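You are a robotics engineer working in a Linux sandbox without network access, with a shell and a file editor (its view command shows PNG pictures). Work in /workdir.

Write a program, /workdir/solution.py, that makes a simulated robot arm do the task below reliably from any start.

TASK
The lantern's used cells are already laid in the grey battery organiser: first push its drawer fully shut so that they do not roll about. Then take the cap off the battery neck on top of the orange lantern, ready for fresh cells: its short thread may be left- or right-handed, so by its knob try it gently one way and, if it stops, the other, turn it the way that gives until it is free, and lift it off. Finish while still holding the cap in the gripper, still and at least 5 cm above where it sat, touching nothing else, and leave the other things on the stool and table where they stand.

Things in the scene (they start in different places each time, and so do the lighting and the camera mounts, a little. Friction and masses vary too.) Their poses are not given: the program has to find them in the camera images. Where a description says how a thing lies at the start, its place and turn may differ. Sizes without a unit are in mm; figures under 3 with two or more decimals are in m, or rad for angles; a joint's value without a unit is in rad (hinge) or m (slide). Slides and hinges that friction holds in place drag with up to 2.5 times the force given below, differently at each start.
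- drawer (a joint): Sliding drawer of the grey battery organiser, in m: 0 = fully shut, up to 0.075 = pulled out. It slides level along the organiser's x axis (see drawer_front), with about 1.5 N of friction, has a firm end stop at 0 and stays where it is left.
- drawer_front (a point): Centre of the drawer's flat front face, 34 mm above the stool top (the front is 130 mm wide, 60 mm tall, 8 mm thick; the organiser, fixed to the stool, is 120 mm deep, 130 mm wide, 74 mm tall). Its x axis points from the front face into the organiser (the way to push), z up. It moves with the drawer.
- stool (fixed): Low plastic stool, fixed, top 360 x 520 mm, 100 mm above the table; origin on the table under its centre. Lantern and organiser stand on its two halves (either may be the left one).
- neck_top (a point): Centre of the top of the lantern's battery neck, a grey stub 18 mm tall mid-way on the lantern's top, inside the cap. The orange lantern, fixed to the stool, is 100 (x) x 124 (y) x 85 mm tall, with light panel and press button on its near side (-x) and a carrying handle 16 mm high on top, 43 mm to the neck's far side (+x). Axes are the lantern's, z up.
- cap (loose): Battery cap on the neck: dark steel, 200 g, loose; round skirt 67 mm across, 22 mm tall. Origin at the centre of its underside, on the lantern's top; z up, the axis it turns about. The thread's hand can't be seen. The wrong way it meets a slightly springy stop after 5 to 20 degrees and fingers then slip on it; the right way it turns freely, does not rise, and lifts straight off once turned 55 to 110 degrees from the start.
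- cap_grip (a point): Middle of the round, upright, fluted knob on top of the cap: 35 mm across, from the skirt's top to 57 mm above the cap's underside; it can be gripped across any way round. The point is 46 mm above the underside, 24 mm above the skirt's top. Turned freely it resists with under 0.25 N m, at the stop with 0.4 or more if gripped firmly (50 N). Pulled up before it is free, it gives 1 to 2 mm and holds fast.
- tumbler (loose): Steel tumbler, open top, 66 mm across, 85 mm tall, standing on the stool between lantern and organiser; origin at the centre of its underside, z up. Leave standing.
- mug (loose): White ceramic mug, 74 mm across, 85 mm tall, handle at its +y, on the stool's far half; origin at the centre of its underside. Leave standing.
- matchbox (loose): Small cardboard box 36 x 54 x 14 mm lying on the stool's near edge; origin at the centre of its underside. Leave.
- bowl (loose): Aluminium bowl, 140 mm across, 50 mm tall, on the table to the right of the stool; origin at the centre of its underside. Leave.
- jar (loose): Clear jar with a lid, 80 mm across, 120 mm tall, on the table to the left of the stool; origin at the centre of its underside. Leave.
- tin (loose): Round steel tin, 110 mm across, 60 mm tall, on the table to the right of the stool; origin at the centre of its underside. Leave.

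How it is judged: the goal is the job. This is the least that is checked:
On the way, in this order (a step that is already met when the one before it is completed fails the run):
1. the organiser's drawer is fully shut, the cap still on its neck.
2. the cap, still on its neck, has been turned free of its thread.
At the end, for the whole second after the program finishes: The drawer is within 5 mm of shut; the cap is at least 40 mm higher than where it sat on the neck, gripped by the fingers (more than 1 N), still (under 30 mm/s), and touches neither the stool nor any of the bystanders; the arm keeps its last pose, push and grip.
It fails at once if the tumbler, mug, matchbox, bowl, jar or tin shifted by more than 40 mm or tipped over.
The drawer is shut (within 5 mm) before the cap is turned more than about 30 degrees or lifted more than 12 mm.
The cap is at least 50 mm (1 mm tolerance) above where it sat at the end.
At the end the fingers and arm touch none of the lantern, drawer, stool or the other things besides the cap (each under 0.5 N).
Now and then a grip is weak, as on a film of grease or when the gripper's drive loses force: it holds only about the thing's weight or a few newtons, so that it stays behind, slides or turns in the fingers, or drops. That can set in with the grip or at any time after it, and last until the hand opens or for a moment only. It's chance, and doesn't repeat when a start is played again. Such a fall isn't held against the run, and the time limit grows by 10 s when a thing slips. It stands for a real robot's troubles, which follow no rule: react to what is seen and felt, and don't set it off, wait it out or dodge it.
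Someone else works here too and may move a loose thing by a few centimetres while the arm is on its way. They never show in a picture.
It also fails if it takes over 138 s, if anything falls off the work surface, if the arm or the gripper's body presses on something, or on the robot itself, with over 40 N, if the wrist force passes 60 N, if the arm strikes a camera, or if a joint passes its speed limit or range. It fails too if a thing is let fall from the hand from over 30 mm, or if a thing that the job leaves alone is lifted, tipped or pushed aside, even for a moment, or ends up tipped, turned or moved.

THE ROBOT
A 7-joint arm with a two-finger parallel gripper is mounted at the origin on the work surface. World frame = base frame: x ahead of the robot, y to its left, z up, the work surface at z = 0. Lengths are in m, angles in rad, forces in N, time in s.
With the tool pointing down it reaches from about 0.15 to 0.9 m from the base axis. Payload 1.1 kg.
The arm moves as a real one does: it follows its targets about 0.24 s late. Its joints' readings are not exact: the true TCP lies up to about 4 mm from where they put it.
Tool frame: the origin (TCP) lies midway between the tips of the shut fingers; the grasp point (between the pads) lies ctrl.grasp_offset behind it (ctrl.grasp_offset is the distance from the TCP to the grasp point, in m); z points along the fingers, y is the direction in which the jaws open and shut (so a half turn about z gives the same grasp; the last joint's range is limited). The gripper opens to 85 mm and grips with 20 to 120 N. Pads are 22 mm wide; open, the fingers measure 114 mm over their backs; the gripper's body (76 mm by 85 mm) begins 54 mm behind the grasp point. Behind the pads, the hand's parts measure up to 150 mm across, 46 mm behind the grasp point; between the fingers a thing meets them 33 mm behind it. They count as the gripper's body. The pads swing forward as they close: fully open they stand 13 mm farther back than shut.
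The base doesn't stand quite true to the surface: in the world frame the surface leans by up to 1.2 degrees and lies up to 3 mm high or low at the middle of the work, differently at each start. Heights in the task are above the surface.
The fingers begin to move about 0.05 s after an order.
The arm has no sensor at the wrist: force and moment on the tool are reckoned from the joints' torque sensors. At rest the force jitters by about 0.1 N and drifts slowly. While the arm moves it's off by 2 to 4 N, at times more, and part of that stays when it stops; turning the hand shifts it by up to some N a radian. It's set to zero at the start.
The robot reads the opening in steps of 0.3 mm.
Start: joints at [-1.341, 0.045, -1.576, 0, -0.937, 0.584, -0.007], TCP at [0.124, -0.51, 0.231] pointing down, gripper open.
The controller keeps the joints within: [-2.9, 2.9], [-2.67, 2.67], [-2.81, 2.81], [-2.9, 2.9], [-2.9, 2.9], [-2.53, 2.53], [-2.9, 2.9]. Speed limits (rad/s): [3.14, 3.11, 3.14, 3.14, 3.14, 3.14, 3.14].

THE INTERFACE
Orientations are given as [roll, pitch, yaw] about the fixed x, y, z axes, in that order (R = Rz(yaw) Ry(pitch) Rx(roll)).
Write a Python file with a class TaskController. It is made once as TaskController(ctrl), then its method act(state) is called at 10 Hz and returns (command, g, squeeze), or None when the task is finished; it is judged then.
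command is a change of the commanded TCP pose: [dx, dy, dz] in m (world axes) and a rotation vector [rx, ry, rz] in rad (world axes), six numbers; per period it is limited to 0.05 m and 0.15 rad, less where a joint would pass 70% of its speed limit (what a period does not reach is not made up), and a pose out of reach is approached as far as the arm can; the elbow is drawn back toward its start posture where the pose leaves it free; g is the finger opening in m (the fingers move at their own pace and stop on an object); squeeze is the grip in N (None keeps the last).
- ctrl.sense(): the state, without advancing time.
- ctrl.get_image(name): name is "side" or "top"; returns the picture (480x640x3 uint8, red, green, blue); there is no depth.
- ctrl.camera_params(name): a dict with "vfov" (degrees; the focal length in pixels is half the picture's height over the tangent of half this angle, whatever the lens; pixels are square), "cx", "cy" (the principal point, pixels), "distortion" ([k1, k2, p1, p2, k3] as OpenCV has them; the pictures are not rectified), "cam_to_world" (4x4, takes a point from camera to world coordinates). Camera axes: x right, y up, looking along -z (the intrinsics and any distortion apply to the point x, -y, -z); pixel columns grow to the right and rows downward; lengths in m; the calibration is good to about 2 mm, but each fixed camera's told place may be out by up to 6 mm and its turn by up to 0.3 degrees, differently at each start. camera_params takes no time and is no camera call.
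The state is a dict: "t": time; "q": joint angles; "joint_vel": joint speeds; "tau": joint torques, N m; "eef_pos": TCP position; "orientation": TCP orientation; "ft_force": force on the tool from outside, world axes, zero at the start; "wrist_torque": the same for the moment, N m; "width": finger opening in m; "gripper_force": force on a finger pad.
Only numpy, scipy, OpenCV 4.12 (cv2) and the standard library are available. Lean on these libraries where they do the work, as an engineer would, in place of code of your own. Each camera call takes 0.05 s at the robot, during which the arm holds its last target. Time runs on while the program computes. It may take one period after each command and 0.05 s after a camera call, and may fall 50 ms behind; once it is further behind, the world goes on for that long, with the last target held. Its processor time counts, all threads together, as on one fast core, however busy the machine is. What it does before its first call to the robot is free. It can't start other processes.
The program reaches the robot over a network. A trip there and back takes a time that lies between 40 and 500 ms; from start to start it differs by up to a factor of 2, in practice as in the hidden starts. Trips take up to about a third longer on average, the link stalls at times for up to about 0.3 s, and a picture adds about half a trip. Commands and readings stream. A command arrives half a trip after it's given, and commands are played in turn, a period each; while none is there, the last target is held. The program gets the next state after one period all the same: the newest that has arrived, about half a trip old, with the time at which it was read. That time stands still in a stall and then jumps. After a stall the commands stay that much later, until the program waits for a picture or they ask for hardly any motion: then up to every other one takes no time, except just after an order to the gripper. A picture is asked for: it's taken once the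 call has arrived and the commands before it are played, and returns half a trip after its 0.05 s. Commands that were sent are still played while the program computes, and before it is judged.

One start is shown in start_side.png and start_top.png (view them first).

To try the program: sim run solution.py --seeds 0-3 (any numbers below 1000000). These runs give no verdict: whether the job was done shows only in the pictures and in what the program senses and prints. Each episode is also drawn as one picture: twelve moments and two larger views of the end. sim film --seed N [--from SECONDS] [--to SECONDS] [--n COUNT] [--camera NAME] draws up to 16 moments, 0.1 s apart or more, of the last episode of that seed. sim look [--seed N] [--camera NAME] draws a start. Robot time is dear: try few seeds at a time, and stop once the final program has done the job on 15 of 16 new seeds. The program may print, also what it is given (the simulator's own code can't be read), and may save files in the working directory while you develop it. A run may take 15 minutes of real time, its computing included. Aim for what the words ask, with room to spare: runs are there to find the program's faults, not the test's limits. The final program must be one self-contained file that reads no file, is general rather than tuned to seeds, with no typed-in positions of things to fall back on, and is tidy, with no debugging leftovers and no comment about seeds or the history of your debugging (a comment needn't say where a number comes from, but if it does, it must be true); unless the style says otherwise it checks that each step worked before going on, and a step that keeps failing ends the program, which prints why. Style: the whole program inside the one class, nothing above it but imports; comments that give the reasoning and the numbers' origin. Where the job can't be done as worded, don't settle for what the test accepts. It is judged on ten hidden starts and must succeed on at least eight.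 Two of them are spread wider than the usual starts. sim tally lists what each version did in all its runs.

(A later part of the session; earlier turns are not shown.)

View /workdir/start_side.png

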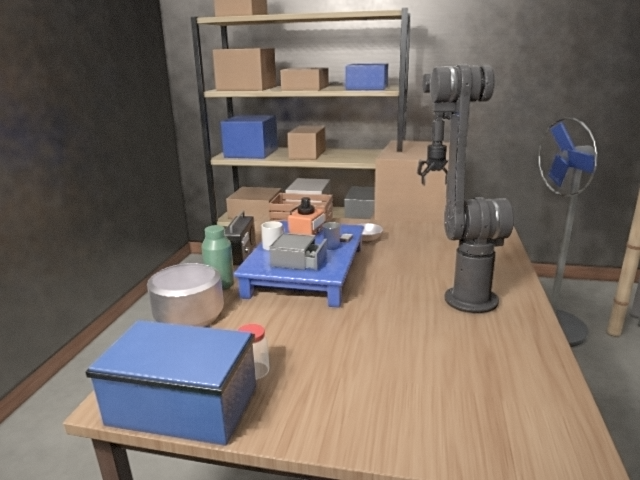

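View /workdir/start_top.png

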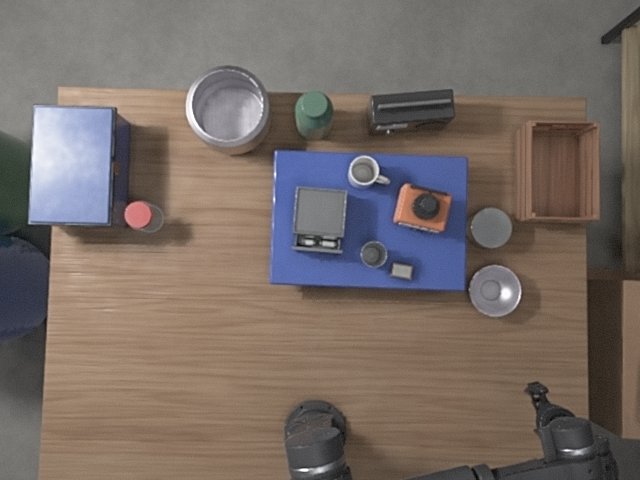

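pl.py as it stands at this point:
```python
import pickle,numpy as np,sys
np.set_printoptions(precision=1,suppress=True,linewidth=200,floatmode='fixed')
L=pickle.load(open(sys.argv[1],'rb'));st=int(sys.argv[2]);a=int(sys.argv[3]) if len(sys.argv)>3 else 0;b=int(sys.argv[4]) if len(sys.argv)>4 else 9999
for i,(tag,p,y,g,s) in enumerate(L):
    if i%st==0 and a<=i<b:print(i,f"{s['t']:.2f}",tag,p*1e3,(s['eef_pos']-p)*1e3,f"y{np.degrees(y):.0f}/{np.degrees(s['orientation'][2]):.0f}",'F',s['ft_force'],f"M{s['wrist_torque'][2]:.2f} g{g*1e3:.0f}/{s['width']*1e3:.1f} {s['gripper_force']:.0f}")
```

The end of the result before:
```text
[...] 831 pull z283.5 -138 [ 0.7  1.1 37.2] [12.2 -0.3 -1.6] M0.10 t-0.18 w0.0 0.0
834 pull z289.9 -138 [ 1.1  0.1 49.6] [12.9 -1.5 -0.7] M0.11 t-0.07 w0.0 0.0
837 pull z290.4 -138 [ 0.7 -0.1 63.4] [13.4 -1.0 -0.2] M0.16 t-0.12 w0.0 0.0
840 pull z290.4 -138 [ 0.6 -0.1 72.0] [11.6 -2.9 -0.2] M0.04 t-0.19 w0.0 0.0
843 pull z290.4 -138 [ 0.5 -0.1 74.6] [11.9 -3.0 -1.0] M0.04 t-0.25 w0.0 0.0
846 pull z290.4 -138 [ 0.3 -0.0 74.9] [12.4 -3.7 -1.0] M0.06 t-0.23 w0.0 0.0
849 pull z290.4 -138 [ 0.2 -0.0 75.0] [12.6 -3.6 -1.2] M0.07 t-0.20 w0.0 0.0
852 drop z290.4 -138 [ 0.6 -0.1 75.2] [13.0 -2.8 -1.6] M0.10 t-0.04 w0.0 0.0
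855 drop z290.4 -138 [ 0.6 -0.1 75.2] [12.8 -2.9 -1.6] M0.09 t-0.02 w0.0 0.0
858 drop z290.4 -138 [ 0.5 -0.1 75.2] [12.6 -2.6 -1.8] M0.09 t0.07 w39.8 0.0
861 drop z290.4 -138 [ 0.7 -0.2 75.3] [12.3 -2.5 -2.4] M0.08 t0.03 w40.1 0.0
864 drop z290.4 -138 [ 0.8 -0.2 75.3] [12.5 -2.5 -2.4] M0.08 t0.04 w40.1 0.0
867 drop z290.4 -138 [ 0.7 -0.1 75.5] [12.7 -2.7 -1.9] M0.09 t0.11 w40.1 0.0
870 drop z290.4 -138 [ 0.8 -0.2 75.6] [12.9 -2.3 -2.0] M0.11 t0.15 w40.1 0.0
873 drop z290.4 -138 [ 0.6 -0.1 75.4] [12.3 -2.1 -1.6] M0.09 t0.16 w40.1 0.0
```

```bash
cd /workdir; cat > solution.py <<'E'
import cv2
import numpy as np
from scipy.optimize import least_squares
from scipy.spatial.transform import Rotation


class TaskController:
    """Shuts the organiser's drawer, then unscrews the lantern's cap and holds it up.

    The top camera places things to within about 15 mm (its mount's error and the arm's),
    and touch supplies the rest. The job is written as generators: each `yield` is one
    control period, in which act() sends the change of self.pos and self.yaw. The tool
    points straight down throughout.
    """

    class Failed(Exception):
        """The job cannot go on; the message says why."""

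    class Retry(Exception):
        """This hold on the cap came to nothing; another may work."""

    # Sizes from the task description, in m.
    STOOL_Z = 0.100
    STOOL_AREA = 0.360 * 0.520
    BOX = (0.120, 0.130, 0.074)         # organiser: depth, width, height
    FRONT = (0.008, 0.004, 0.064)       # drawer front: thickness, bottom, top
    SEAT_Z = STOOL_Z + 0.085            # the lantern's top, on which the cap sits
    SKIRT_R, SKIRT_H = 0.0335, 0.022
    KNOB_D, KNOB_TOP, KNOB_GRIP = 0.035, 0.057, 0.046
    PAD_HALF = 0.011
    OPEN = 0.085
    LIGHT, FIRM = 20.0, 50.0            # N: the least grip, and the one the torques are given for

    # The fingertips travel some 60 mm above the knob, the highest thing on the stool.
    TRAVEL_Z = 0.30
    # Drawn in this close to its base, the arm hides none of the stool from the top camera.
    LOOKOUT = np.array([0.26, 0.0, TRAVEL_Z])
    UP = np.array([0.0, 0.0, 1.0])

    # The plan view: the top picture resampled on the plane of the stool's top,
    # rows along x and columns along y, over the arm's reach.
    PLAN_ORIGIN = np.array([0.10, -0.75])
    PLAN_SIZE = (1000, 600)
    PLAN_STEP = 0.0015

    def __init__(self, ctrl):
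        self.ctrl = ctrl
        self.state = ctrl.sense()
        self.pos = np.array(self.state["eef_pos"], float)
        self.yaw = float(self.state["orientation"][2])
        self.opening, self.squeeze = self.OPEN, self.LIGHT
        self.gripping = False       # while set, every period checks the grip
        self.fz_free = 0.0          # vertical force reading just before the fingers closed
        self.way = 1                # the way to turn next; anticlockwise frees a usual thread
        self.way_known = False
        self.steps = self.job()

    def act(self, state):
        self.state = state
        pos, yaw = self.pos.copy(), self.yaw
        try:
            next(self.steps)
        except StopIteration:
            return None
        except self.Failed as why:
            print(f"Stopped: {why}.")
            return None
        return np.r_[self.pos - pos, 0.0, 0.0, self.yaw - yaw], self.opening, self.squeeze

    # ------------------------------------------------------------------ the job

    def job(self):
        plan = yield from self.shut_drawer()
        yield from self.remove_cap(plan)
        print("Done: the drawer is shut and the cap is held above the lantern.")

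    def shut_drawer(self):
        """Push until the stop is felt and the drawer is seen shut; returns the last plan view."""
        self.opening = 0.0
        plan = yield from self.look()
        box = self.find_organiser(plan)
        for _ in range(3):
            felt = yield from self.push_drawer(box, self.choose_lane(plan, box))
            plan = yield from self.look()
            box = self.find_organiser(plan)
            # The 5 mm allowed is two pixels, so the picture only backs up the touch.
            if felt and box[3] < 0.007:
                return plan
            print(f"The drawer is not shut yet: stop felt {felt}, seen {box[3] * 1000:.0f} mm out.")
        raise self.Failed("the drawer would not shut in three pushes")

    def push_drawer(self, box, lane):
        """Push with the side of the shut fingers; returns whether the end stop was felt."""
        x, y, yaw, out = box
        ahead = np.array([np.cos(yaw), np.sin(yaw), 0.0])
        # Fingertips 43 mm above the stool overlap the front by 21 mm, twice the height's
        # error, and keep the wide part of the hand above the 85 mm tumbler and mug.
        shut = np.array([x, y, self.STOOL_Z + 0.043]) + lane * np.cross(self.UP, ahead) - self.PAD_HALF * ahead
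        start = shut - (max(out, 0.0) + 0.024) * ahead
        yield from self.move([*start[:2], self.TRAVEL_Z - 0.05], yaw)
        yield from self.move(start, speed=0.15)
        # Briskly as far as the camera's error allows, then by feel. The 9 N stand clear of
        # the drawer's friction (up to 3.75 N) and the reading's error (up to 4 N) together.
        yield from self.move(shut - 0.016 * ahead, speed=0.07)
        yield from self.settle()
        felt = yield from self.feel(ahead, 0.036, force=9.0, lead=0.0055)
        yield from self.move(self.pos - 0.022 * ahead, speed=0.1)
        return felt

    def remove_cap(self, plan):
        knob = None                 # the TCP's place for gripping the knob, once felt
        maybe_free = False
        for _ in range(6):
            try:
                if knob is None:
                    if plan is None:
                        plan = yield from self.look()
                    seen, plan = self.find_cap(plan), None
                    knob = yield from self.feel_knob(seen)
                yield from self.grip(knob)
                knob[:2] = self.pos[:2]
                if maybe_free and (yield from self.lift(knob)):
                    return
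                yield from self.unscrew()
                maybe_free = True
                if (yield from self.lift(knob)):
                    return
                # With no stop felt yet, the fingers may have slipped on it unnoticed.
                if not self.way_known:
                    self.way = -self.way
                raise self.Retry("the cap still holds fast after the turn")
            except self.Retry as why:
                print(f"Trying again at {self.state['t']:.0f} s: {why}.")
                if not (yield from self.let_go(knob)):
                    knob = None
        raise self.Failed("the cap did not come off in six tries")

    def feel_knob(self, seen):
        """Find the knob's height, and its place along one axis, by touch."""
        top = seen + self.KNOB_TOP * self.UP
        across = np.arctan2(top[1], top[0]) + np.pi / 2
        self.opening, self.squeeze = 0.0, self.LIGHT
        yield from self.move([*top[:2], self.TRAVEL_Z], across)
        # The surface's lean and height and the arm's error add up to 12 mm at most.
        yield from self.move(top + 0.013 * self.UP, speed=0.1)
        yield from self.settle()
        if not (yield from self.feel(-self.UP, 0.028, force=6.0, lead=0.0035)):
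            raise self.Retry("the knob is not where the camera saw it")
        height = self.state["eef_pos"][2]
        yield from self.move([*top[:2], height + 0.008], speed=0.1)
        yield from self.settle()
        height -= self.KNOB_TOP - self.KNOB_GRIP + self.ctrl.grasp_offset
        # Closing centres the knob only between the jaws, so it is done here at a right
        # angle to the grip that follows.
        yield from self.straddle([*top[:2], height], across)
        yield from self.close_on_knob()
        return np.array([*self.pos[:2], height])

    def straddle(self, place, yaw):
        """Open the fingers and bring them down on both sides of the knob."""
        self.opening = self.OPEN
        if not (yield from self.wait_for(lambda: self.state["width"] > 0.060, 3.0)):
            raise self.Failed("the fingers do not open")
        yield from self.move(place, yaw, speed=0.08)
        yield from self.settle()

    def close_on_knob(self):
        """Close lightly, letting the knob draw the hand onto its axis."""
        self.squeeze = self.LIGHT
        self.fz_free = self.state["ft_force"][2]
        start = self.pos.copy()
        for _ in range(80):
            width = self.state["width"]
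            if width < self.KNOB_D + 0.001:
                break
            # Never far ahead of the measured opening, so that a finger that lands first
            # presses only lightly, however late the readings are.
            self.opening = min(self.opening, 0.070, max(width - 0.011, self.opening - 0.003, 0.0))
            self.give_way()
            yield from self.tick()
        self.opening = 0.0
        for _ in range(4):
            self.give_way()
            yield from self.tick()
        if abs(self.state["width"] - self.KNOB_D) > 0.004:
            raise self.Retry(f"the fingers closed to {self.state['width'] * 1000:.0f} mm, not on the knob")
        # The cap was measured to have some 2.5 mm of play to each side. If it drew the hand,
        # it now lies against the neck, and the middle is a little farther on.
        jaw = np.array([np.sin(self.yaw), -np.cos(self.yaw), 0.0])
        drawn = (self.pos - start) @ jaw
        if abs(drawn) > 0.0003:
            yield from self.move(self.pos + 0.0025 * np.sign(drawn) * jaw)
            yield from self.pause(0.3)

    def grip(self, knob):
        """Grip the knob firmly, with the last joint mid-range so that it can turn either way."""
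        yield from self.straddle(knob, np.arctan2(knob[1], knob[0]))
        yield from self.close_on_knob()
        self.squeeze = self.FIRM
        if not (yield from self.wait_for(lambda: self.state["gripper_force"] > 0.8 * self.FIRM, 2.0)):
            raise self.Retry("the grip does not reach its force")
        self.gripping = True

    def unscrew(self):
        """Try one way and, if that stops, the other, until the cap must be free."""
        yield from self.pause(0.3)
        zero = self.yaw, self.state["wrist_torque"][2]
        # It is free after 110 degrees at most; coming from the stop adds up to 20.
        if (yield from self.turn(np.radians(122), zero)):
            return
        self.way, self.way_known = -self.way, True
        if not (yield from self.turn(np.radians(148), zero)):
            self.way_known = False
            raise self.Retry("the cap stops both ways")

    def turn(self, angle, zero):
        """Turn self.way by angle; returns False if a stop is met."""
        start = self.yaw
        resisted = 0
        for _ in range(200):
            done = self.way * (self.measured_yaw() - start)
            if done > angle - 0.03:
                return True
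            # Free turning takes under 0.25 N m and the stop 0.4 or more. Beyond the stop's
            # range the limit grows, since the reading drifts as the hand turns.
            limit = 0.35 + 0.3 * max(abs(self.measured_yaw() - zero[0]) - 0.45, 0.0)
            torque = -self.way * (self.state["wrist_torque"][2] - zero[1])
            resisted = resisted + 1 if torque > limit else 0
            if resisted == 2:
                return False
            # Slowly while the stop may still come, as it is felt up to a second late.
            rate = 0.6 if self.way_known or done > 0.40 else 0.2
            self.yaw += self.way * min(0.1 * rate, angle - self.way * (self.yaw - start))
            self.give_way()
            yield from self.tick()
        raise self.Retry("the hand does not follow the turn")

    def lift(self, knob):
        """Lift the cap and check the hold; returns False if the thread still holds it."""
        # By feel for as long as sliding pads could still be on the knob of a seated cap.
        if (yield from self.feel(self.UP, 0.030, force=12.0, lead=0.005)):
            self.pos[2] = self.state["eef_pos"][2] - 0.001
            if self.pos[2] > knob[2] + 0.008:
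                raise self.Retry("the fingers slid up the knob")
            yield from self.pause(1.0)
            return False
        # The pads reach 30 mm down the knob. So with the hand 85 mm up, a knob still
        # between them means that the cap is 55 mm up at least, even if it has slid.
        yield from self.move([*self.pos[:2], knob[2] + 0.085], speed=0.08)
        yield from self.settle()
        yield from self.pause(0.5)
        return True

    def let_go(self, knob):
        """Release the cap without dropping it; returns whether it is known to sit at knob."""
        self.gripping = False
        if knob is None:
            seated = False
        elif self.state["eef_pos"][2] < knob[2] + 0.003 and self.pos[2] < knob[2] + 0.008:
            seated = abs(self.state["width"] - self.KNOB_D) < 0.004
        elif self.state["width"] < self.KNOB_D - 0.004:
            # Out of the fingers. The knob leaves them after 30 mm of sliding, so lower than
            # 42 mm the cap cannot have cleared the 18 mm neck.
            seated = self.state["eef_pos"][2] < knob[2] + 0.042
        else:
            # Still in the fingers: set it down. It may hang low or catch on the neck's top.
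            yield from self.move([*self.pos[:2], min(self.pos[2], knob[2] + 0.050)], speed=0.08)
            yield from self.settle()
            yield from self.feel(-self.UP, self.pos[2] - knob[2], force=8.0, lead=0.005)
            self.pos[2] = self.state["eef_pos"][2]
            seated = self.pos[2] < knob[2] + 0.010
        self.opening = self.OPEN
        yield from self.wait_for(lambda: self.state["width"] > 0.060, 3.0)
        return seated

    # ------------------------------------------------------------------ motion and touch

    def tick(self):
        """Let one period pass."""
        yield
        if self.gripping:
            if self.state["width"] < self.KNOB_D - 0.004:
                raise self.Retry("the knob slid out of the fingers")
            if self.state["gripper_force"] < 0.7 * self.FIRM:
                raise self.Retry("the grip went weak")

    def pause(self, seconds):
        for _ in range(round(10 * seconds)):
            yield from self.tick()

    def wait_for(self, condition, seconds):
        for _ in range(round(10 * seconds)):
            if condition():
                return True
            yield from self.tick()
        return condition()

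    def measured_yaw(self):
        """The hand's yaw, unwrapped to lie next to the commanded one."""
        return self.yaw + (self.state["orientation"][2] - self.yaw + np.pi) % (2 * np.pi) - np.pi

    def move(self, pos, yaw=None, speed=0.35):
        """Command a straight move with a smooth start and stop; speed is its peak."""
        start, start_yaw = self.pos.copy(), self.yaw
        shift = np.asarray(pos) - start
        turn = 0.0 if yaw is None else yaw - start_yaw
        # The smoothstep peaks at 1.5 times its mean; 1.4 rad/s is within the 0.15 rad a period.
        periods = int(np.ceil(15 * max(np.linalg.norm(shift) / speed, abs(turn) / 1.4)))
        for u in np.linspace(0, 1, periods + 1)[1:]:
            part = u * u * (3 - 2 * u)
            self.pos, self.yaw = start + part * shift, start_yaw + part * turn
            yield from self.tick()

    def settle(self):
        """Wait until the readings show the arm at its target."""
        def there():
            return (np.linalg.norm(self.state["eef_pos"] - self.pos) < 0.0025
                    and abs(self.measured_yaw() - self.yaw) < 0.02)

        yield from self.wait_for(there, 2.0)
        yield from self.pause(0.2)

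    def feel(self, direction, distance, force, lead):
        """Advance by distance at most; returns whether something resisted with force.

        The arm gives like a spring (3 to 6 N/mm, measured), so holding the target no more
        than lead ahead of the measured position bounds the force whatever the link's delay.
        Past that lead it only creeps, to build up the force where the arm is softer.
        """
        start, zero = self.pos.copy(), np.array(self.state["ft_force"])
        resisted = 0
        for _ in range(300):
            resisted = resisted + 1 if (zero - self.state["ft_force"]) @ direction > force else 0
            if resisted == 2:
                return True
            sent, reached = (self.pos - start) @ direction, (self.state["eef_pos"] - start) @ direction
            if reached > distance - 0.001:
                break
            self.pos = self.pos + direction * np.clip(reached + lead - sent, 0.0001, 0.0015)
            yield from self.tick()
        return False

    def give_way(self):
        """Let the target follow where the cap pushes the hand.

        Sideways the arm's deflection is used, since the force reading shifts by several N
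        as the hand turns; the first 0.8 mm of it is the joints' friction. Vertically the
        reading stays good, and takes off the load of the pads swinging forward.
        """
        off = self.state["eef_pos"][:2] - self.pos[:2]
        load = self.state["ft_force"][2] - self.fz_free
        self.pos = self.pos + np.r_[0.2 * (off - np.clip(off, -0.0008, 0.0008)),
                                    1.5e-5 * (load - np.clip(load, -4.0, 4.0))]

    def look(self):
        """Rise, draw the arm back out of the picture and return the plan view."""
        yield from self.move([*self.pos[:2], max(self.pos[2], self.TRAVEL_Z)])
        yield from self.move(self.LOOKOUT, 0.0)
        yield from self.pause(0.2)
        return self.plan_view()

    # ------------------------------------------------------------------ vision

    def plan_view(self):
        p = self.ctrl.camera_params("top")
        f = 240 / np.tan(np.radians(p["vfov"]) / 2)
        K = np.array([[f, 0, p["cx"]], [0, f, p["cy"]], [0, 0, 1]])
        pose = np.asarray(p["cam_to_world"])
        self.eye = pose[:3, 3]
        # The homography from plan pixels to rays in OpenCV's camera axes (y down, z ahead).
        s = self.PLAN_STEP
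        corner = np.append(self.PLAN_ORIGIN, self.STOOL_Z) - self.eye
        H = (pose[:3, :3] * [1, -1, -1]).T @ np.column_stack([[0, s, 0], [s, 0, 0], corner])
        maps = cv2.initUndistortRectifyMap(K, np.asarray(p["distortion"], float), np.linalg.inv(H),
                                           np.eye(3), self.PLAN_SIZE, cv2.CV_32FC1)
        plan = cv2.remap(self.ctrl.get_image("top"), *maps, cv2.INTER_LINEAR)
        return cv2.GaussianBlur(plan.astype(np.float32), (0, 0), 1.0)

    def onto_plan(self, points):
        """Where points above the stool appear in the plan view, as world x, y."""
        ray = np.atleast_2d(points) - self.eye
        return self.eye[:2] + ray[:, :2] * (self.STOOL_Z - self.eye[2]) / ray[:, 2:]

    def off_plan(self, xy, z):
        """The x, y of the point at height z that appears at xy in the plan view."""
        return self.eye[:2] + (xy - self.eye[:2]) * (z - self.eye[2]) / (self.STOOL_Z - self.eye[2])

    def to_xy(self, pixels):
        return self.PLAN_ORIGIN + self.PLAN_STEP * np.reshape(pixels, (-1, 2))[:, ::-1]

    def to_pixels(self, xy):
        return np.round((xy - self.PLAN_ORIGIN)[:, ::-1] / self.PLAN_STEP).astype(np.int32)

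    @staticmethod
    def outlines(mask):
        return cv2.findContours(np.uint8(mask), cv2.RETR_EXTERNAL, cv2.CHAIN_APPROX_NONE)[0]

    def hull_mask(self, pixels):
        return cv2.fillConvexPoly(np.zeros(self.PLAN_SIZE[::-1], np.uint8), cv2.convexHull(pixels), 1) > 0

    def distance_to(self, mask):
        """Each pixel's distance from the mask, in m."""
        return cv2.distanceTransform(np.uint8(~mask), cv2.DIST_L2, 5) * self.PLAN_STEP

    def segment(self, plan):
        """Masks of the stool, of the lantern, and of the grey or white things on the stool.

        Colour ratios are used, as exposure and shadow hardly change them. In sample pictures
        `cool` is about 0.28 on the stool, 0.02 on grey, -0.17 on the table and -0.26 on the
        lantern, and `red` is 0.09 on the table and 0.17 on the lantern.
        """
        r, g, b = cv2.split(plan)
        cool, red = (b - r) / (b + r + 10), (r - g) / (r + g + 10)
        blue = cool > 0.16
        hulls = [cv2.convexHull(c) for c in self.outlines(blue)]
        misfit = [abs(cv2.contourArea(h) * self.PLAN_STEP ** 2 / self.STOOL_AREA - 1) for h in hulls]
        if min(misfit, default=1.0) > 0.4:
            raise self.Failed("the stool is not in the top picture")
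        stool = self.hull_mask(hulls[np.argmin(misfit)])
        # The cap and the handle may cut the orange into pieces; specks are left out.
        orange = [c for c in self.outlines(stool & (cool < -0.14) & (red > 0.125)) if cv2.contourArea(c) > 100]
        if not orange:
            raise self.Failed("the lantern is not in the top picture")
        middle = max(orange, key=cv2.contourArea).mean(axis=0)
        near = [c for c in orange if np.linalg.norm(c.mean(axis=0) - middle) * self.PLAN_STEP < 0.11]
        lantern = self.hull_mask(np.vstack(near))
        # The blur between orange and blue looks grey, so the lantern's rim is left out.
        grey = stool & (cool < np.median(cool[stool & blue]) / 2) & (cool > -0.12)
        return stool, lantern, grey & (self.distance_to(lantern) > 0.012)

    def organiser_corners(self, box):
        """Corners of the body and the drawer's front; box as find_organiser returns it."""
        x, y, yaw, out = box
        depth, width, height = self.BOX
        thick, low, high = self.FRONT
        parts = ((thick, thick + depth), (0.0, height)), ((-out, thick - out), (low, high))
        local = [[a, b, c] for xs, zs in parts for a in xs for b in (-width / 2, width / 2) for c in zs]
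        return Rotation.from_euler("z", yaw).apply(local) + [x, y, self.STOOL_Z]

    def find_organiser(self, plan):
        """Returns x, y of the drawer's face when shut, the push's yaw, and how far it is out."""
        solid = np.zeros(plan.shape[:2], np.uint8)
        cv2.drawContours(solid, self.outlines(self.segment(plan)[2]), -1, 1, cv2.FILLED)
        # The mug and tumbler are 74 mm across at most, so a 96 mm disc fits only the organiser.
        radius = 0.048
        cores = self.outlines(self.distance_to(solid == 0) > radius)
        if not cores:
            raise self.Failed("the organiser is not in the top picture")
        core = max(cores, key=len)
        # Its outline lies within the disc's radius of that core, or 1.5 radii at the corners.
        edge = np.vstack(self.outlines(solid))[:, 0]
        edge = edge[self.distance_to(self.hull_mask(core))[edge[:, 1], edge[:, 0]] < 1.5 * radius]
        points = self.to_xy(edge)[::3]

        def distances(box):
            flat = self.onto_plan(self.organiser_corners(box))
            hull = flat[cv2.convexHull(flat.astype(np.float32), returnPoints=False).ravel()]
            side = np.roll(hull, -1, axis=0) - hull
            normal = side[:, ::-1] * [1, -1] / np.linalg.norm(side, axis=1, keepdims=True)
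            return (points @ normal.T - np.sum(hull * normal, axis=1)).max(axis=1)

        # The drawer faces the robot, so of the rectangle's four turns the one nearest +x holds.
        rectangle = cv2.minAreaRect(points.astype(np.float32))
        yaw = np.radians((rectangle[2] + 45) % 90 - 45)
        ahead = np.array([np.cos(yaw), np.sin(yaw)])
        length, shut_length = np.ptp(points @ ahead), self.BOX[0] + self.FRONT[0]
        face = self.off_plan(rectangle[0] + ahead * (length / 2 - shut_length), self.STOOL_Z + self.BOX[2] / 2)
        fit = least_squares(distances, [*face, yaw, length - shut_length], loss="cauchy", f_scale=0.004,
                            x_scale=[1, 1, 10, 1], max_nfev=30)
        if np.mean(np.abs(fit.fun) < 0.006) < 0.5 or not -0.015 < fit.x[3] < 0.090:
            raise self.Failed("the grey outline on the stool does not match the organiser")
        return fit.x

    def choose_lane(self, plan, box):
        """The offset along the drawer's front at which the fingers pass farthest from other things."""
        _, lantern, grey = self.segment(plan)
        own = self.hull_mask(self.to_pixels(self.onto_plan(self.organiser_corners(box))))
        others = grey & (self.distance_to(own) > 0.008)
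        # A 48 mm disc fits the tumbler and mug but not the matchbox, which the fingers pass over.
        radius = 0.024
        room = np.minimum(self.distance_to(self.distance_to(~others) > radius) - radius, self.distance_to(lantern))
        ahead = np.array([np.cos(box[2]), np.sin(box[2]), 0.0])
        path = [*box[:2], self.STOOL_Z + 0.085] - np.outer(np.linspace(0, box[3] + 0.045, 20), ahead)

        def clearance(lane):
            col, row = self.to_pixels(self.onto_plan(path + lane * np.cross(self.UP, ahead))).T
            return room[row, col].min()

        # 30 mm off centre the fingers stay on the 130 mm front despite the camera's error.
        lane = max((0.0, -0.030, 0.030), key=clearance)
        if clearance(lane) < 0.020:
            raise self.Failed("something stands in front of the drawer")
        return lane

    def find_cap(self, plan):
        """The centre of the cap's underside: a dark disc of the skirt's size on the lantern."""
        _, lantern, _ = self.segment(plan)
        z = self.SEAT_Z + self.SKIRT_H / 2
        radius = np.ptp(self.onto_plan([[0, 0, z], [self.SKIRT_R, 0, z]])[:, 0]) / self.PLAN_STEP
        r = np.hypot(*np.mgrid[-32:33, -32:33]) - radius
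        inner, outer = (r > -4) & (r < 0), (r > 0) & (r < 4)
        contrast = cv2.filter2D(np.log(plan.max(axis=2) + 10), -1, outer / outer.sum() - inner / inner.sum())
        _, best, _, pixel = cv2.minMaxLoc(contrast, np.uint8(lantern))
        if best < 0.12:
            raise self.Failed("the cap is not to be seen on the lantern")
        return np.append(self.off_plan(self.to_xy(pixel)[0], z), self.SEAT_Z)
E
cat > wrap.txt <<'E'

_B=TaskController
class TaskController(_B):
    def __init__(s,c):
        super().__init__(c); s.L=[]; s.pics=[]
        import hashlib; s.h=hashlib.md5(np.array(c.camera_params('top')['cam_to_world']).tobytes()).hexdigest()[:6]
    def plan_view(s):
        p=super().plan_view(); s.pics.append(p.astype(np.uint8)); return p
    def find_organiser(s,p):
        b=super().find_organiser(p); print('box',b.round(4)); return b
    def find_cap(s,p):
        b=super().find_cap(p); print('cap',b.round(4)); return b
    def choose_lane(s,p,b):
        l=super().choose_lane(p,b); print('lane',l); return l
    def feel(s,d,*a,**k):
        t=s.state['t'];r=yield from super().feel(d,*a,**k); print('feel',d.round(1),r,'t %.1f-%.1f'%(t,s.state['t']),s.state['eef_pos'].round(4)); return r
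    def close_on_knob(s):
        p=s.pos.copy();t=s.state['t'];yield from super().close_on_knob(); print('close t %.1f-%.1f'%(t,s.state['t']),((s.pos-p)*1e3).round(1))
    def turn(s,a,z):
        n=len(s.L);y=s.yaw;r=yield from super().turn(a,z)
        T=[-s.way*(l[4]['wrist_torque'][2]-z[1]) for l in s.L[n:]]
        print('turn',s.way,r,'%.0f deg'%np.degrees(s.measured_yaw()-y),'torque max %.2f, first30 %.2f'%(max(T),max(T[:30])),'t %.1f'%s.state['t'],((s.pos-s.L[n][1])*1e3).round(1));return r
    def act(s,st):
        g=s.steps;n=[]
        while g is not None: n.append(g.__name__); g=g.gi_yieldfrom
        s.L.append(('/'.join(n[2:-1]),s.pos.copy(),s.yaw,s.opening,st))
        r=super().act(st)
        if r is None:
            import pickle; pickle.dump(s.L,open(f'/workdir/data/log_{s.h}.pkl','wb'));pickle.dump((s.pics,s.eye),open(f'/workdir/data/pics_{s.h}.pkl','wb'));print(s.h,'w %.1f f %.1f'%(st['width']*1e3,st['gripper_force']))
        return r
E
cat > tv.py <<'E'
import pickle,numpy as np,time,solution
class C:
    def __init__(s,d): s.d=d
    def sense(s): return s.d['st']
    def get_image(s,n): return s.d[n][0]
    def camera_params(s,n): return s.d[n+'_p']
for k in range(20):
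    t=solution.TaskController(C(pickle.load(open(f'data/s{k}.pkl','rb'))));t0=time.process_time()
    p=t.plan_view();b=t.find_organiser(p);print(k,b.round(3),t.choose_lane(p,b),t.find_cap(p).round(3),round(time.process_time()-t0,2))
E
python3 tv.py && cat solution.py wrap.txt > dbg.py && sim run dbg.py --seeds 0-1
```

```text
0 [ 0.579  0.131 -0.306  0.054] 0.03 [ 0.604 -0.17   0.185] 0.26
1 [0.501 0.249 0.09  0.054] 0.03 [ 0.606 -0.035  0.185] 0.21
2 [ 0.553  0.127 -0.221  0.029] 0.03 [ 0.582 -0.168  0.185] 0.2
3 [0.505 0.054 0.017 0.04 ] 0.03 [ 0.602 -0.231  0.185] 0.2
4 [ 0.573  0.145 -0.1    0.036] 0.03 [ 0.629 -0.138  0.185] 0.21
5 [ 0.53  -0.079 -0.159  0.057] -0.03 [0.611 0.177 0.185] 0.2
6 [ 0.552 -0.182  0.121  0.043] -0.03 [0.639 0.116 0.185] 0.2
7 [ 0.547  0.211 -0.148  0.054] 0.03 [ 0.618 -0.093  0.185] 0.21
8 [ 0.513  0.022 -0.048  0.039] -0.03 [0.595 0.298 0.185] 0.2
9 [ 0.515 -0.118 -0.122  0.049] -0.03 [0.595 0.165 0.185] 0.2
10 [ 0.568  0.1   -0.126  0.031] 0.03 [ 0.614 -0.172  0.185] 0.2
11 [ 0.522 -0.132 -0.101  0.058] -0.03 [0.584 0.148 0.185] 0.17
12 [ 0.531  0.205 -0.057  0.043] 0.03 [ 0.603 -0.069  0.185] 0.2
13 [0.555 0.2   0.068 0.057] 0.03 [ 0.643 -0.079  0.185] 0.2
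14 [ 0.554 -0.249 -0.099  0.058] -0.03 [0.606 0.025 0.185] 0.19
15 [ 0.533 -0.093  0.044  0.057] -0.03 [0.629 0.172 0.185] 0.2
16 [ 0.531 -0.103 -0.022  0.039] -0.03 [0.612 0.182 0.185] 0.2
17 [ 0.552 -0.198  0.025  0.044] -0.03 [0.608 0.091 0.185] 0.2
18 [ 0.523 -0.118  0.01   0.03 ] -0.03 [0.632 0.168 0.185] 0.2
19 [ 0.515 -0.129 -0.057  0.044] -0.03 [0.601 0.146 0.185] 0.2
seed 0: ran (60.19 s)
  peaks (forces smoothed over 0.04 s; joint_speed as a share of its limit): {'wrist_N': 20.97, 'joint_speed': 0.41}
  printed:
    box [ 0.5787  0.1308 -0.311   0.0539]
    lane 0.03
    feel [ 1.  -0.3  0. ] True t 8.0-11.0 [0.5764 0.1626 0.1437]
    box [ 0.5782  0.1293 -0.2951 -0.0026]
    cap [ 0.604  -0.1704  0.185 ]
    feel [-0. -0. -1.] True t 17.9-22.7 [ 0.6041 -0.171   0.2414]
    close t 26.8-30.3 [0.  0.  0.2]
    close t 33.9-37.5 [0.2 0.  0. ]
    turn 1 False 16 deg torque max 1.06, first30 1.06 t 40.6 [ 0.4 -0.   0. ]
    turn -1 True -147 deg torque max 0.33, first30 0.33 t 45.8 [1.5 5.  0.5]
    feel [0. 0. 1.] False t 45.8-56.1 [ 0.6064 -0.1662  0.242 ]
    Done: the drawer is shut and the cap is held above the lantern.
    86cd5d w 33.6 f 50.4
seed 1: ran (54.42 s)
  peaks (forces smoothed over 0.04 s; joint_speed as a share of its limit): {'wrist_N': 21.74, 'joint_speed': 0.41}
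  printed:
    box [0.501  0.2487 0.0937 0.0537]
    lane 0.03
    feel [1.  0.1 0. ] True t 8.0-11.9 [0.492  0.2776 0.1437]
    box [ 0.5011  0.2462  0.112  -0.0035]
    cap [ 0.6055 -0.0351  0.185 ]
    feel [-0. -0. -1.] True t 18.9-24.2 [ 0.6056 -0.0355  0.2395]
    close t 28.3-32.0 [ 6.1 -0.1  0.7]
    close t 35.4-39.2 [-0.1 -3.4  0.7]
    turn 1 True 121 deg torque max 0.11, first30 0.05 t 46.1 [ 0.  -0.   1.2]
    feel [0. 0. 1.] False t 46.1-50.4 [ 0.6116 -0.039   0.2415]
    Done: the drawer is shut and the cap is held above the lantern.
    d68dbc w 33.6 f 52.7
seed 0 drawn, picture: /workdir/pics/film_24_0.png
seed 1 drawn, picture: /workdir/pics/film_24_1.png
2 run
```

```bash
cd /workdir; python3 pl.py data/log_86cd5d.pkl 3 260 | cut -c1-170
```

View /workdir/pics/film_24_1.png

```text
261 27.33 feel_knob/close_on_knob/close_on_knob [ 604.0 -170.4  211.7] [ 0.1 -0.4  0.7] y74/74 F [ -6.0 -11.7  -1.1] M0.65 g70/84.9 0
264 27.62 feel_knob/close_on_knob/close_on_knob [ 604.0 -170.4  211.7] [ 0.1 -0.4  0.7] y74/74 F [ -6.1 -11.6  -0.7] M0.64 g67/70.1 0
267 27.93 feel_knob/close_on_knob/close_on_knob [ 604.0 -170.4  211.7] [ 0.3 -0.4  0.7] y74/74 F [ -6.4 -11.3  -0.7] M0.63 g59/70.1 0
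270 28.24 feel_knob/close_on_knob/close_on_knob [ 604.0 -170.4  211.7] [ 0.3 -0.4  0.7] y74/74 F [ -6.5 -11.2  -1.1] M0.64 g56/64.2 0
273 28.54 feel_knob/close_on_knob/close_on_knob [ 604.0 -170.4  211.7] [ 0.3 -0.4  0.7] y74/74 F [ -6.2 -11.2  -0.9] M0.62 g48/59.2 0
276 28.84 feel_knob/close_on_knob/close_on_knob [ 604.0 -170.4  211.7] [ 0.2 -0.4  0.4] y74/74 F [-6.0 -9.9 -0.8] M0.58 g45/53.3 0
279 29.14 feel_knob/close_on_knob/close_on_knob [ 604.0 -170.4  211.7] [ 0.3 -0.4  0.4] y74/74 F [ -6.1 -10.5  -0.5] M0.59 g37/48.4 0
282 29.44 feel_knob/close_on_knob/close_on_knob [ 604.0 -170.4  211.7] [ 0.1 -0.3  0.4] y74/74 F [ -5.8 -10.7  -1.1] M0.60 g34/42.4 0
285 29.74 feel_knob/close_on_knob/close_on_knob [ 604.0 -170.4  211.7] [ 0.1 -0.4  0.4] y74/74 F [ -4.3 -10.8  -1.4] M0.57 g27/37.5 0
288 30.03 feel_knob/close_on_knob/close_on_knob [ 604.0 -170.4  211.7] [ 0.1 -0.4  0.4] y74/74 F [ -5.9 -10.8   7.3] M0.58 g0/34.5 20
291 30.33 feel_knob/close_on_knob/close_on_knob [ 604.0 -170.4  211.9] [ 0.1 -0.4  0.3] y74/74 F [ -5.8 -11.0   6.1] M0.59 g0/34.5 20
294 30.64 grip/straddle/wait_for [ 604.0 -170.4  211.9] [ 0.1 -0.4  0.3] y74/74 F [ -5.6 -10.9   6.1] M0.59 g85/34.5 20
297 30.94 grip/straddle/wait_for [ 604.0 -170.4  211.9] [ 0.1 -0.4  0.3] y74/74 F [ -5.7 -11.0   6.2] M0.59 g85/34.5 20
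300 31.23 grip/straddle/wait_for [ 604.0 -170.4  211.9] [-0.1 -0.3  0.1] y74/74 F [ -4.7 -11.3  -0.6] M0.60 g85/65.8 0
303 31.54 grip/straddle/move [ 604.0 -170.4  211.9] [-0.1 -0.3  0.1] y67/74 F [ -4.8 -11.2  -0.4] M0.60 g85/84.9 0
306 31.82 grip/straddle/move [ 604.0 -170.4  211.8] [-0.1 -0.3  0.2] y49/74 F [ -4.7 -11.2  -0.4] M0.60 g85/84.9 0
309 32.13 grip/straddle/move [ 604.0 -170.4  211.8] [-0.1 -0.3  0.2] y25/71 F [ -5.8 -11.1   0.1] M0.62 g85/84.9 0
312 32.44 grip/straddle/move [ 604.0 -170.4  211.7] [-0.1 -0.3  0.3] y3/57 F [-7.4 -9.7 -1.4] M0.59 g85/84.9 0
315 32.74 grip/straddle/move [ 604.0 -170.4  211.7] [-0.1 -0.3  0.3] y-12/37 F [-8.6 -6.0  0.4] M0.50 g85/84.9 0
318 33.04 grip/straddle/settle/wait_for [ 604.0 -170.4  211.7] [-0.1 -0.3  0.3] y-16/14 F [-8.6 -3.9 -0.7] M0.42 g85/84.9 0
321 33.34 grip/straddle/settle/wait_for [ 604.0 -170.4  211.7] [-0.1 -0.3  0.3] y-16/-5 F [-6.8 -2.5 -0.5] M0.28 g85/84.9 0
324 33.63 grip/straddle/settle/wait_for [ 604.0 -170.4  211.7] [-0.1 -0.3  0.3] y-16/-14 F [-7.0 -1.6 -1.5] M0.25 g85/84.9 0
327 33.93 grip/straddle/settle/pause [ 604.0 -170.4  211.7] [-0.1 -0.3  0.3] y-16/-16 F [-7.2 -2.2  0.4] M0.23 g85/84.9 0
330 34.24 grip/close_on_knob/close_on_knob [ 604.0 -170.4  211.7] [-0.1 -0.3  0.3] y-16/-16 F [-7.0 -2.1  0.2] M0.24 g70/84.9 0
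333 34.53 grip/close_on_knob/close_on_knob [ 604.0 -170.4  211.7] [ 0.1 -0.5  0.5] y-16/-16 F [-6.9 -2.3  0.6] M0.24 g70/82.6 0
336 34.82 grip/close_on_knob/close_on_knob [ 604.0 -170.4  211.7] [ 0.0 -0.5  0.6] y-16/-16 F [-6.7 -2.4  0.9] M0.21 g64/70.1 0
339 35.14 grip/close_on_knob/close_on_knob [ 604.0 -170.4  211.7] [ 0.0 -0.5  0.6] y-16/-16 F [-6.6 -2.3  0.7] M0.21 g59/70.1 0
342 35.44 grip/close_on_knob/close_on_knob [ 604.0 -170.4  211.7] [ 0.0 -0.5  0.6] y-16/-16 F [-6.8 -2.6  0.5] M0.21 g55/61.5 0
345 35.74 grip/close_on_knob/close_on_knob [ 604.0 -170.4  211.7] [ 0.0 -0.5  0.6] y-16/-16 F [-6.8 -2.8  0.5] M0.21 g48/59.2 0
348 36.04 grip/close_on_knob/close_on_knob [ 604.0 -170.4  211.7] [ 0.0 -0.5  0.6] y-16/-16 F [-6.8 -2.8  1.1] M0.22 g44/52.3 0
351 36.34 grip/close_on_knob/close_on_knob [ 604.0 -170.4  211.7] [ 0.0 -0.5  0.6] y-16/-16 F [-6.6 -2.6  1.0] M0.21 g37/48.4 0
354 36.63 grip/close_on_knob/close_on_knob [ 604.0 -170.4  211.7] [ 0.0 -0.5  0.7] y-16/-16 F [-7.0 -2.6  1.2] M0.25 g34/42.1 0
357 36.94 grip/close_on_knob/close_on_knob [ 604.0 -170.4  211.7] [ 0.7 -0.3  1.2] y-16/-16 F [-2.2  3.0  1.5] M0.17 g27/37.5 3
360 37.24 grip/close_on_knob/close_on_knob [ 604.1 -170.4  211.7] [1.1 0.5 1.6] y-16/-16 F [-2.4  3.6  2.3] M0.22 g0/34.2 20
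363 37.52 grip/close_on_knob/close_on_knob [ 604.3 -170.4  211.7] [1.0 0.5 1.6] y-16/-16 F [-2.3  3.5  2.5] M0.23 g0/34.2 20
366 37.83 grip/wait_for [ 604.3 -170.4  211.7] [1.0 0.5 1.6] y-16/-16 F [-2.3  3.5  2.4] M0.22 g0/34.2 20
369 38.14 grip/wait_for [ 604.3 -170.4  211.7] [1.1 0.4 1.7] y-16/-16 F [-3.2  3.0  2.3] M0.16 g0/33.6 51
372 38.42 unscrew/pause [ 604.3 -170.4  211.7] [1.1 0.4 1.7] y-16/-16 F [-3.0  2.9  2.4] M0.15 g0/33.6 51
375 38.73 unscrew/turn/turn [ 604.4 -170.4  211.7] [0.9 0.4 1.7] y-12/-16 F [-3.0  3.0  2.3] M0.15 g0/33.6 51
378 39.03 unscrew/turn/turn [ 604.5 -170.4  211.7] [0.9 0.4 1.7] y-9/-16 F [-2.9  3.0  2.3] M0.15 g0/33.6 51
381 39.32 unscrew/turn/turn [ 604.5 -170.4  211.7] [0.9 0.4 1.7] y-5/-14 F [-2.6  2.5  1.5] M0.14 g0/33.6 51
384 39.64 unscrew/turn/turn [ 604.6 -170.4  211.7] [0.8 0.4 1.7] y-2/-11 F [-3.8  2.8  1.4] M0.27 g0/33.6 51
387 39.93 unscrew/turn/turn [ 604.6 -170.4  211.7] [0.8 0.2 1.7] y1/-7 F [-4.4  1.7 -0.3] M0.28 g0/33.6 51
390 40.23 unscrew/turn/turn [ 604.6 -170.4  211.7] [ 1.0 -0.5  1.9] y5/-4 F [-0.3 -2.8 -0.7] M0.11 g0/33.6 51
393 40.54 unscrew/turn/turn [ 604.7 -170.4  211.7] [ 1.1 -1.0  1.9] y8/-1 F [ 0.7 -2.4 -1.6] M-0.60 g0/33.6 51
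396 40.83 unscrew/turn/turn [ 604.9 -170.6  211.7] [ 0.8 -1.2  1.9] y3/3 F [-4.9 -1.3 -0.3] M-1.32 g0/33.6 51
399 41.12 unscrew/turn/turn [ 604.9 -170.9  211.7] [-0.3 -1.2  1.9] y-8/6 F [-7.4 -7.3  6.9] M-0.94 g0/33.6 51
402 41.44 unscrew/turn/turn [ 604.9 -171.1  211.8] [-0.7 -1.0  1.8] y-18/6 F [-8.5 -5.0  6.5] M-0.14 g0/33.6 51
405 41.74 unscrew/turn/turn [ 604.9 -171.2  211.8] [-0.9  0.4  1.6] y-28/-2 F [-5.8  3.9  7.6] M0.46 g0/33.6 51
408 42.04 unscrew/turn/turn [ 604.7 -171.1  212.0] [-1.2  1.2  1.4] y-39/-13 F [-6.9  6.8  6.1] M0.43 g0/33.6 51
411 42.33 unscrew/turn/turn [ 604.5 -170.9  212.1] [-1.0  1.1  1.3] y-49/-23 F [-5.8  6.5  7.3] M0.33 g0/33.6 51
414 42.64 unscrew/turn/turn [ 604.5 -170.6  212.2] [-0.6  1.7  1.2] y-59/-33 F [-0.1 12.2  3.9] M0.39 g0/33.6 51
417 42.94 unscrew/turn/turn [ 604.5 -169.9  212.2] [-0.2  2.1  1.3] y-70/-43 F [ 2.1 11.6  4.3] M0.26 g0/33.6 51
420 43.24 unscrew/turn/turn [ 604.5 -169.2  212.2] [0.0 1.8 1.3] y-80/-54 F [ 4.8 14.3  4.4] M0.25 g0/33.6 51
423 43.52 unscrew/turn/turn [ 604.5 -168.7  212.2] [0.1 1.6 1.2] y-90/-63 F [ 4.9 13.4  2.9] M0.22 g0/33.6 51
426 43.84 unscrew/turn/turn [ 604.5 -168.1  212.2] [0.4 2.1 1.2] y-101/-74 F [ 6.0 14.2  3.1] M0.20 g0/33.6 51
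429 44.14 unscrew/turn/turn [ 604.5 -167.4  212.2] [1.2 1.8 1.3] y-111/-85 F [10.3 13.5  2.3] M0.18 g0/33.6 51
432 44.43 unscrew/turn/turn [ 604.7 -166.9  212.2] [1.3 1.4 1.3] y-121/-95 F [10.9 11.1  2.5] M0.15 g0/33.6 51
435 44.74 unscrew/turn/turn [ 605.1 -166.5  212.2] [1.3 1.2 1.3] y-131/-105 F [10.0  7.1  1.9] M0.06 g0/33.6 51
438 45.04 unscrew/turn/turn [ 605.4 -166.2  212.2] [1.3 1.5 1.3] y-139/-116 F [12.8  6.2  2.4] M0.12 g0/33.6 51
441 45.34 unscrew/turn/turn [ 605.7 -165.8  212.2] [1.3 1.4 1.4] y-139/-126 F [12.7  5.5  1.8] M0.15 g0/33.6 51
444 45.63 unscrew/turn/turn [ 606.0 -165.6  212.2] [1.5 0.9 1.4] y-139/-135 F [14.2  1.9  1.3] M0.15 g0/33.6 51
447 45.94 lift/feel/feel [ 606.3 -165.5  213.7] [ 1.3  0.9 -0.1] y-139/-138 F [14.3  1.6  1.7] M0.20 g0/33.6 51
450 46.24 lift/feel/feel [ 606.3 -165.5  218.2] [ 1.4  1.0 -4.5] y-139/-138 F [13.5  0.5  1.5] M0.18 g0/33.6 51
453 46.54 lift/feel/feel [ 606.3 -165.5  218.9] [ 1.4  1.1 -5.1] y-139/-138 F [12.1  0.3 -3.0] M0.12 g0/33.6 50
456 46.82 lift/feel/feel [ 606.3 -165.5  219.5] [ 1.8  0.7 -4.3] y-139/-138 F [11.8 -0.2 -4.7] M0.13 g0/33.6 50
459 47.14 lift/feel/feel [ 606.3 -165.5  221.8] [ 1.8  0.5 -4.7] y-139/-138 F [11.3  0.9 -4.9] M0.13 g0/33.6 50
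462 47.42 lift/feel/feel [ 606.3 -165.5  222.4] [ 1.8  0.5 -4.9] y-139/-138 F [10.9  0.8 -4.8] M0.12 g0/33.6 50
465 47.74 lift/feel/feel [ 606.3 -165.5  223.2] [ 1.8  0.6 -4.5] y-139/-138 F [10.2 -0.4 -4.6] M0.06 g0/33.6 50
468 48.04 lift/feel/feel [ 606.3 -165.5  224.5] [ 1.8  0.6 -4.8] y-139/-138 F [12.1 -0.4 -4.8] M0.13 g0/33.6 50
471 48.34 lift/feel/feel [ 606.3 -165.5  224.9] [ 1.7  0.6 -4.8] y-139/-138 F [11.1 -0.9 -4.9] M0.06 g0/33.6 50
474 48.64 lift/feel/feel [ 606.3 -165.5  225.7] [ 1.7  0.6 -4.7] y-139/-138 F [11.5 -0.7 -5.3] M0.10 g0/33.6 50
477 48.92 lift/feel/feel [ 606.3 -165.5  226.4] [ 1.7  0.6 -4.9] y-139/-138 F [11.9  0.2 -4.6] M0.14 g0/33.6 50
480 49.24 lift/feel/feel [ 606.3 -165.5  226.8] [ 1.7  0.6 -4.8] y-139/-138 F [11.5  0.4 -4.1] M0.12 g0/33.6 50
483 49.54 lift/feel/feel [ 606.3 -165.5  227.4] [ 1.7  0.5 -4.9] y-139/-138 F [11.6  0.1 -4.6] M0.13 g0/33.6 50
486 49.83 lift/feel/feel [ 606.3 -165.5  227.7] [ 1.7  0.5 -4.9] y-139/-138 F [12.0 -0.2 -4.9] M0.13 g0/33.6 50
489 50.13 lift/feel/feel [ 606.3 -165.5  228.0] [ 1.7  0.5 -4.9] y-139/-138 F [12.7 -0.7 -4.9] M0.14 g0/33.6 50
492 50.44 lift/feel/feel [ 606.3 -165.5  228.5] [ 1.7  0.5 -4.9] y-139/-138 F [12.5 -0.5 -5.0] M0.13 g0/33.6 50
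495 50.73 lift/feel/feel [ 606.3 -165.5  228.8] [ 1.7  0.5 -5.0] y-139/-138 F [12.3 -0.7 -5.2] M0.14 g0/33.6 50
498 51.04 lift/feel/feel [ 606.3 -165.5  229.1] [ 1.7  0.5 -5.0] y-139/-138 F [12.0 -0.9 -5.2] M0.11 g0/33.6 50
501 51.32 lift/feel/feel [ 606.3 -165.5  229.4] [ 1.7  0.5 -5.0] y-139/-138 F [11.7 -0.6 -5.6] M0.11 g0/33.6 50
504 51.63 lift/feel/feel [ 606.3 -165.5  229.7] [ 1.7  0.5 -5.1] y-139/-138 F [12.1 -0.4 -5.4] M0.14 g0/33.6 50
507 51.94 lift/feel/feel [ 606.3 -165.5  230.0] [ 1.7  0.5 -5.2] y-139/-138 F [11.9 -1.1 -5.8] M0.12 g0/33.6 50
510 52.24 lift/feel/feel [ 606.3 -165.5  230.3] [ 1.7  0.5 -5.0] y-139/-138 F [11.4 -1.4 -7.2] M0.11 g0/33.6 50
513 52.54 lift/feel/feel [ 606.3 -165.5  230.6] [ 1.7  0.5 -5.0] y-139/-138 F [11.4 -1.8 -7.2] M0.09 g0/33.6 50
516 52.84 lift/feel/feel [ 606.3 -165.5  230.9] [ 1.7  0.5 -5.0] y-139/-138 F [12.2 -2.1 -7.5] M0.13 g0/33.6 50
519 53.14 lift/feel/feel [ 606.3 -165.5  231.2] [ 1.7  0.5 -5.0] y-139/-138 F [11.9 -1.6 -6.8] M0.12 g0/33.6 50
522 53.42 lift/feel/feel [ 606.3 -165.5  231.5] [ 1.6  0.5 -5.1] y-139/-138 F [11.9 -1.3 -6.7] M0.12 g0/33.6 50
525 53.73 lift/feel/feel [ 606.3 -165.5  231.8] [ 1.6  0.5 -5.1] y-139/-138 F [11.6 -2.0 -7.0] M0.11 g0/33.6 50
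528 54.04 lift/feel/feel [ 606.3 -165.5  232.1] [ 1.5  0.5 -5.1] y-139/-138 F [11.2 -2.3 -6.3] M0.09 g0/33.6 50
531 54.34 lift/feel/feel [ 606.3 -165.5  232.4] [-1.6 -0.5 -4.1] y-139/-138 F [ 3.1 -2.8 -3.6] M0.09 g0/33.6 51
534 54.63 lift/feel/feel [ 606.3 -165.5  235.1] [-1.6 -0.7 -4.0] y-139/-139 F [ 4.5 -3.5 -3.5] M0.12 g0/33.6 50
537 54.94 lift/feel/feel [ 606.3 -165.5  237.4] [-0.9 -0.8 -4.7] y-139/-139 F [ 2.9 -2.4 -3.7] M0.07 g0/33.6 50
540 55.24 lift/feel/feel [ 606.3 -165.5  239.1] [-0.0 -0.6 -4.0] y-139/-139 F [ 3.6 -3.3 -4.6] M0.09 g0/33.6 50
543 55.53 lift/feel/feel [ 606.3 -165.5  241.9] [ 0.4 -0.7 -4.3] y-139/-139 F [ 4.7 -3.5 -3.6] M0.12 g0/33.6 50
546 55.84 lift/feel/feel [ 606.3 -165.5  243.7] [ 0.5 -0.8 -4.3] y-139/-139 F [ 4.1 -4.2 -4.1] M0.09 g0/33.6 50
549 56.14 lift/feel/feel [ 606.3 -165.5  246.1] [ 0.1 -0.7 -4.1] y-139/-139 F [ 3.9 -4.7 -5.2] M0.08 g0/33.6 50
552 56.43 lift/move [ 606.3 -165.5  257.0] [  0.0  -0.6 -13.1] y-139/-139 F [ 4.6 -4.5 -5.0] M0.10 g0/33.6 50
555 56.74 lift/move [ 606.3 -165.5  278.9] [ -0.0  -0.6 -32.7] y-139/-139 F [ 4.0 -3.6 -3.5] M0.10 g0/33.6 50
558 57.04 lift/move [ 606.3 -165.5  295.3] [ -0.0  -0.4 -40.8] y-139/-139 F [ 4.1 -2.4 -3.6] M0.13 g0/33.6 50
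561 57.34 lift/settle/wait_for [ 606.3 -165.5  296.7] [  0.2  -0.4 -22.6] y-139/-139 F [ 4.5 -3.5 -4.4] M0.13 g0/33.6 50
564 57.63 lift/settle/wait_for [ 606.3 -165.5  296.7] [ 0.3 -0.5 -5.1] y-139/-139 F [ 3.0 -5.0 -3.7] M0.03 g0/33.6 50
567 57.93 lift/settle/pause [ 606.3 -165.5  296.7] [ 0.0 -0.4 -0.1] y-139/-139 F [ 5.0 -3.5 -4.5] M0.14 g0/33.6 50
570 58.24 lift/pause [ 606.3 -165.5  296.7] [-0.1 -0.4  0.5] y-139/-139 F [ 4.1 -3.5 -4.1] M0.11 g0/33.6 50
```

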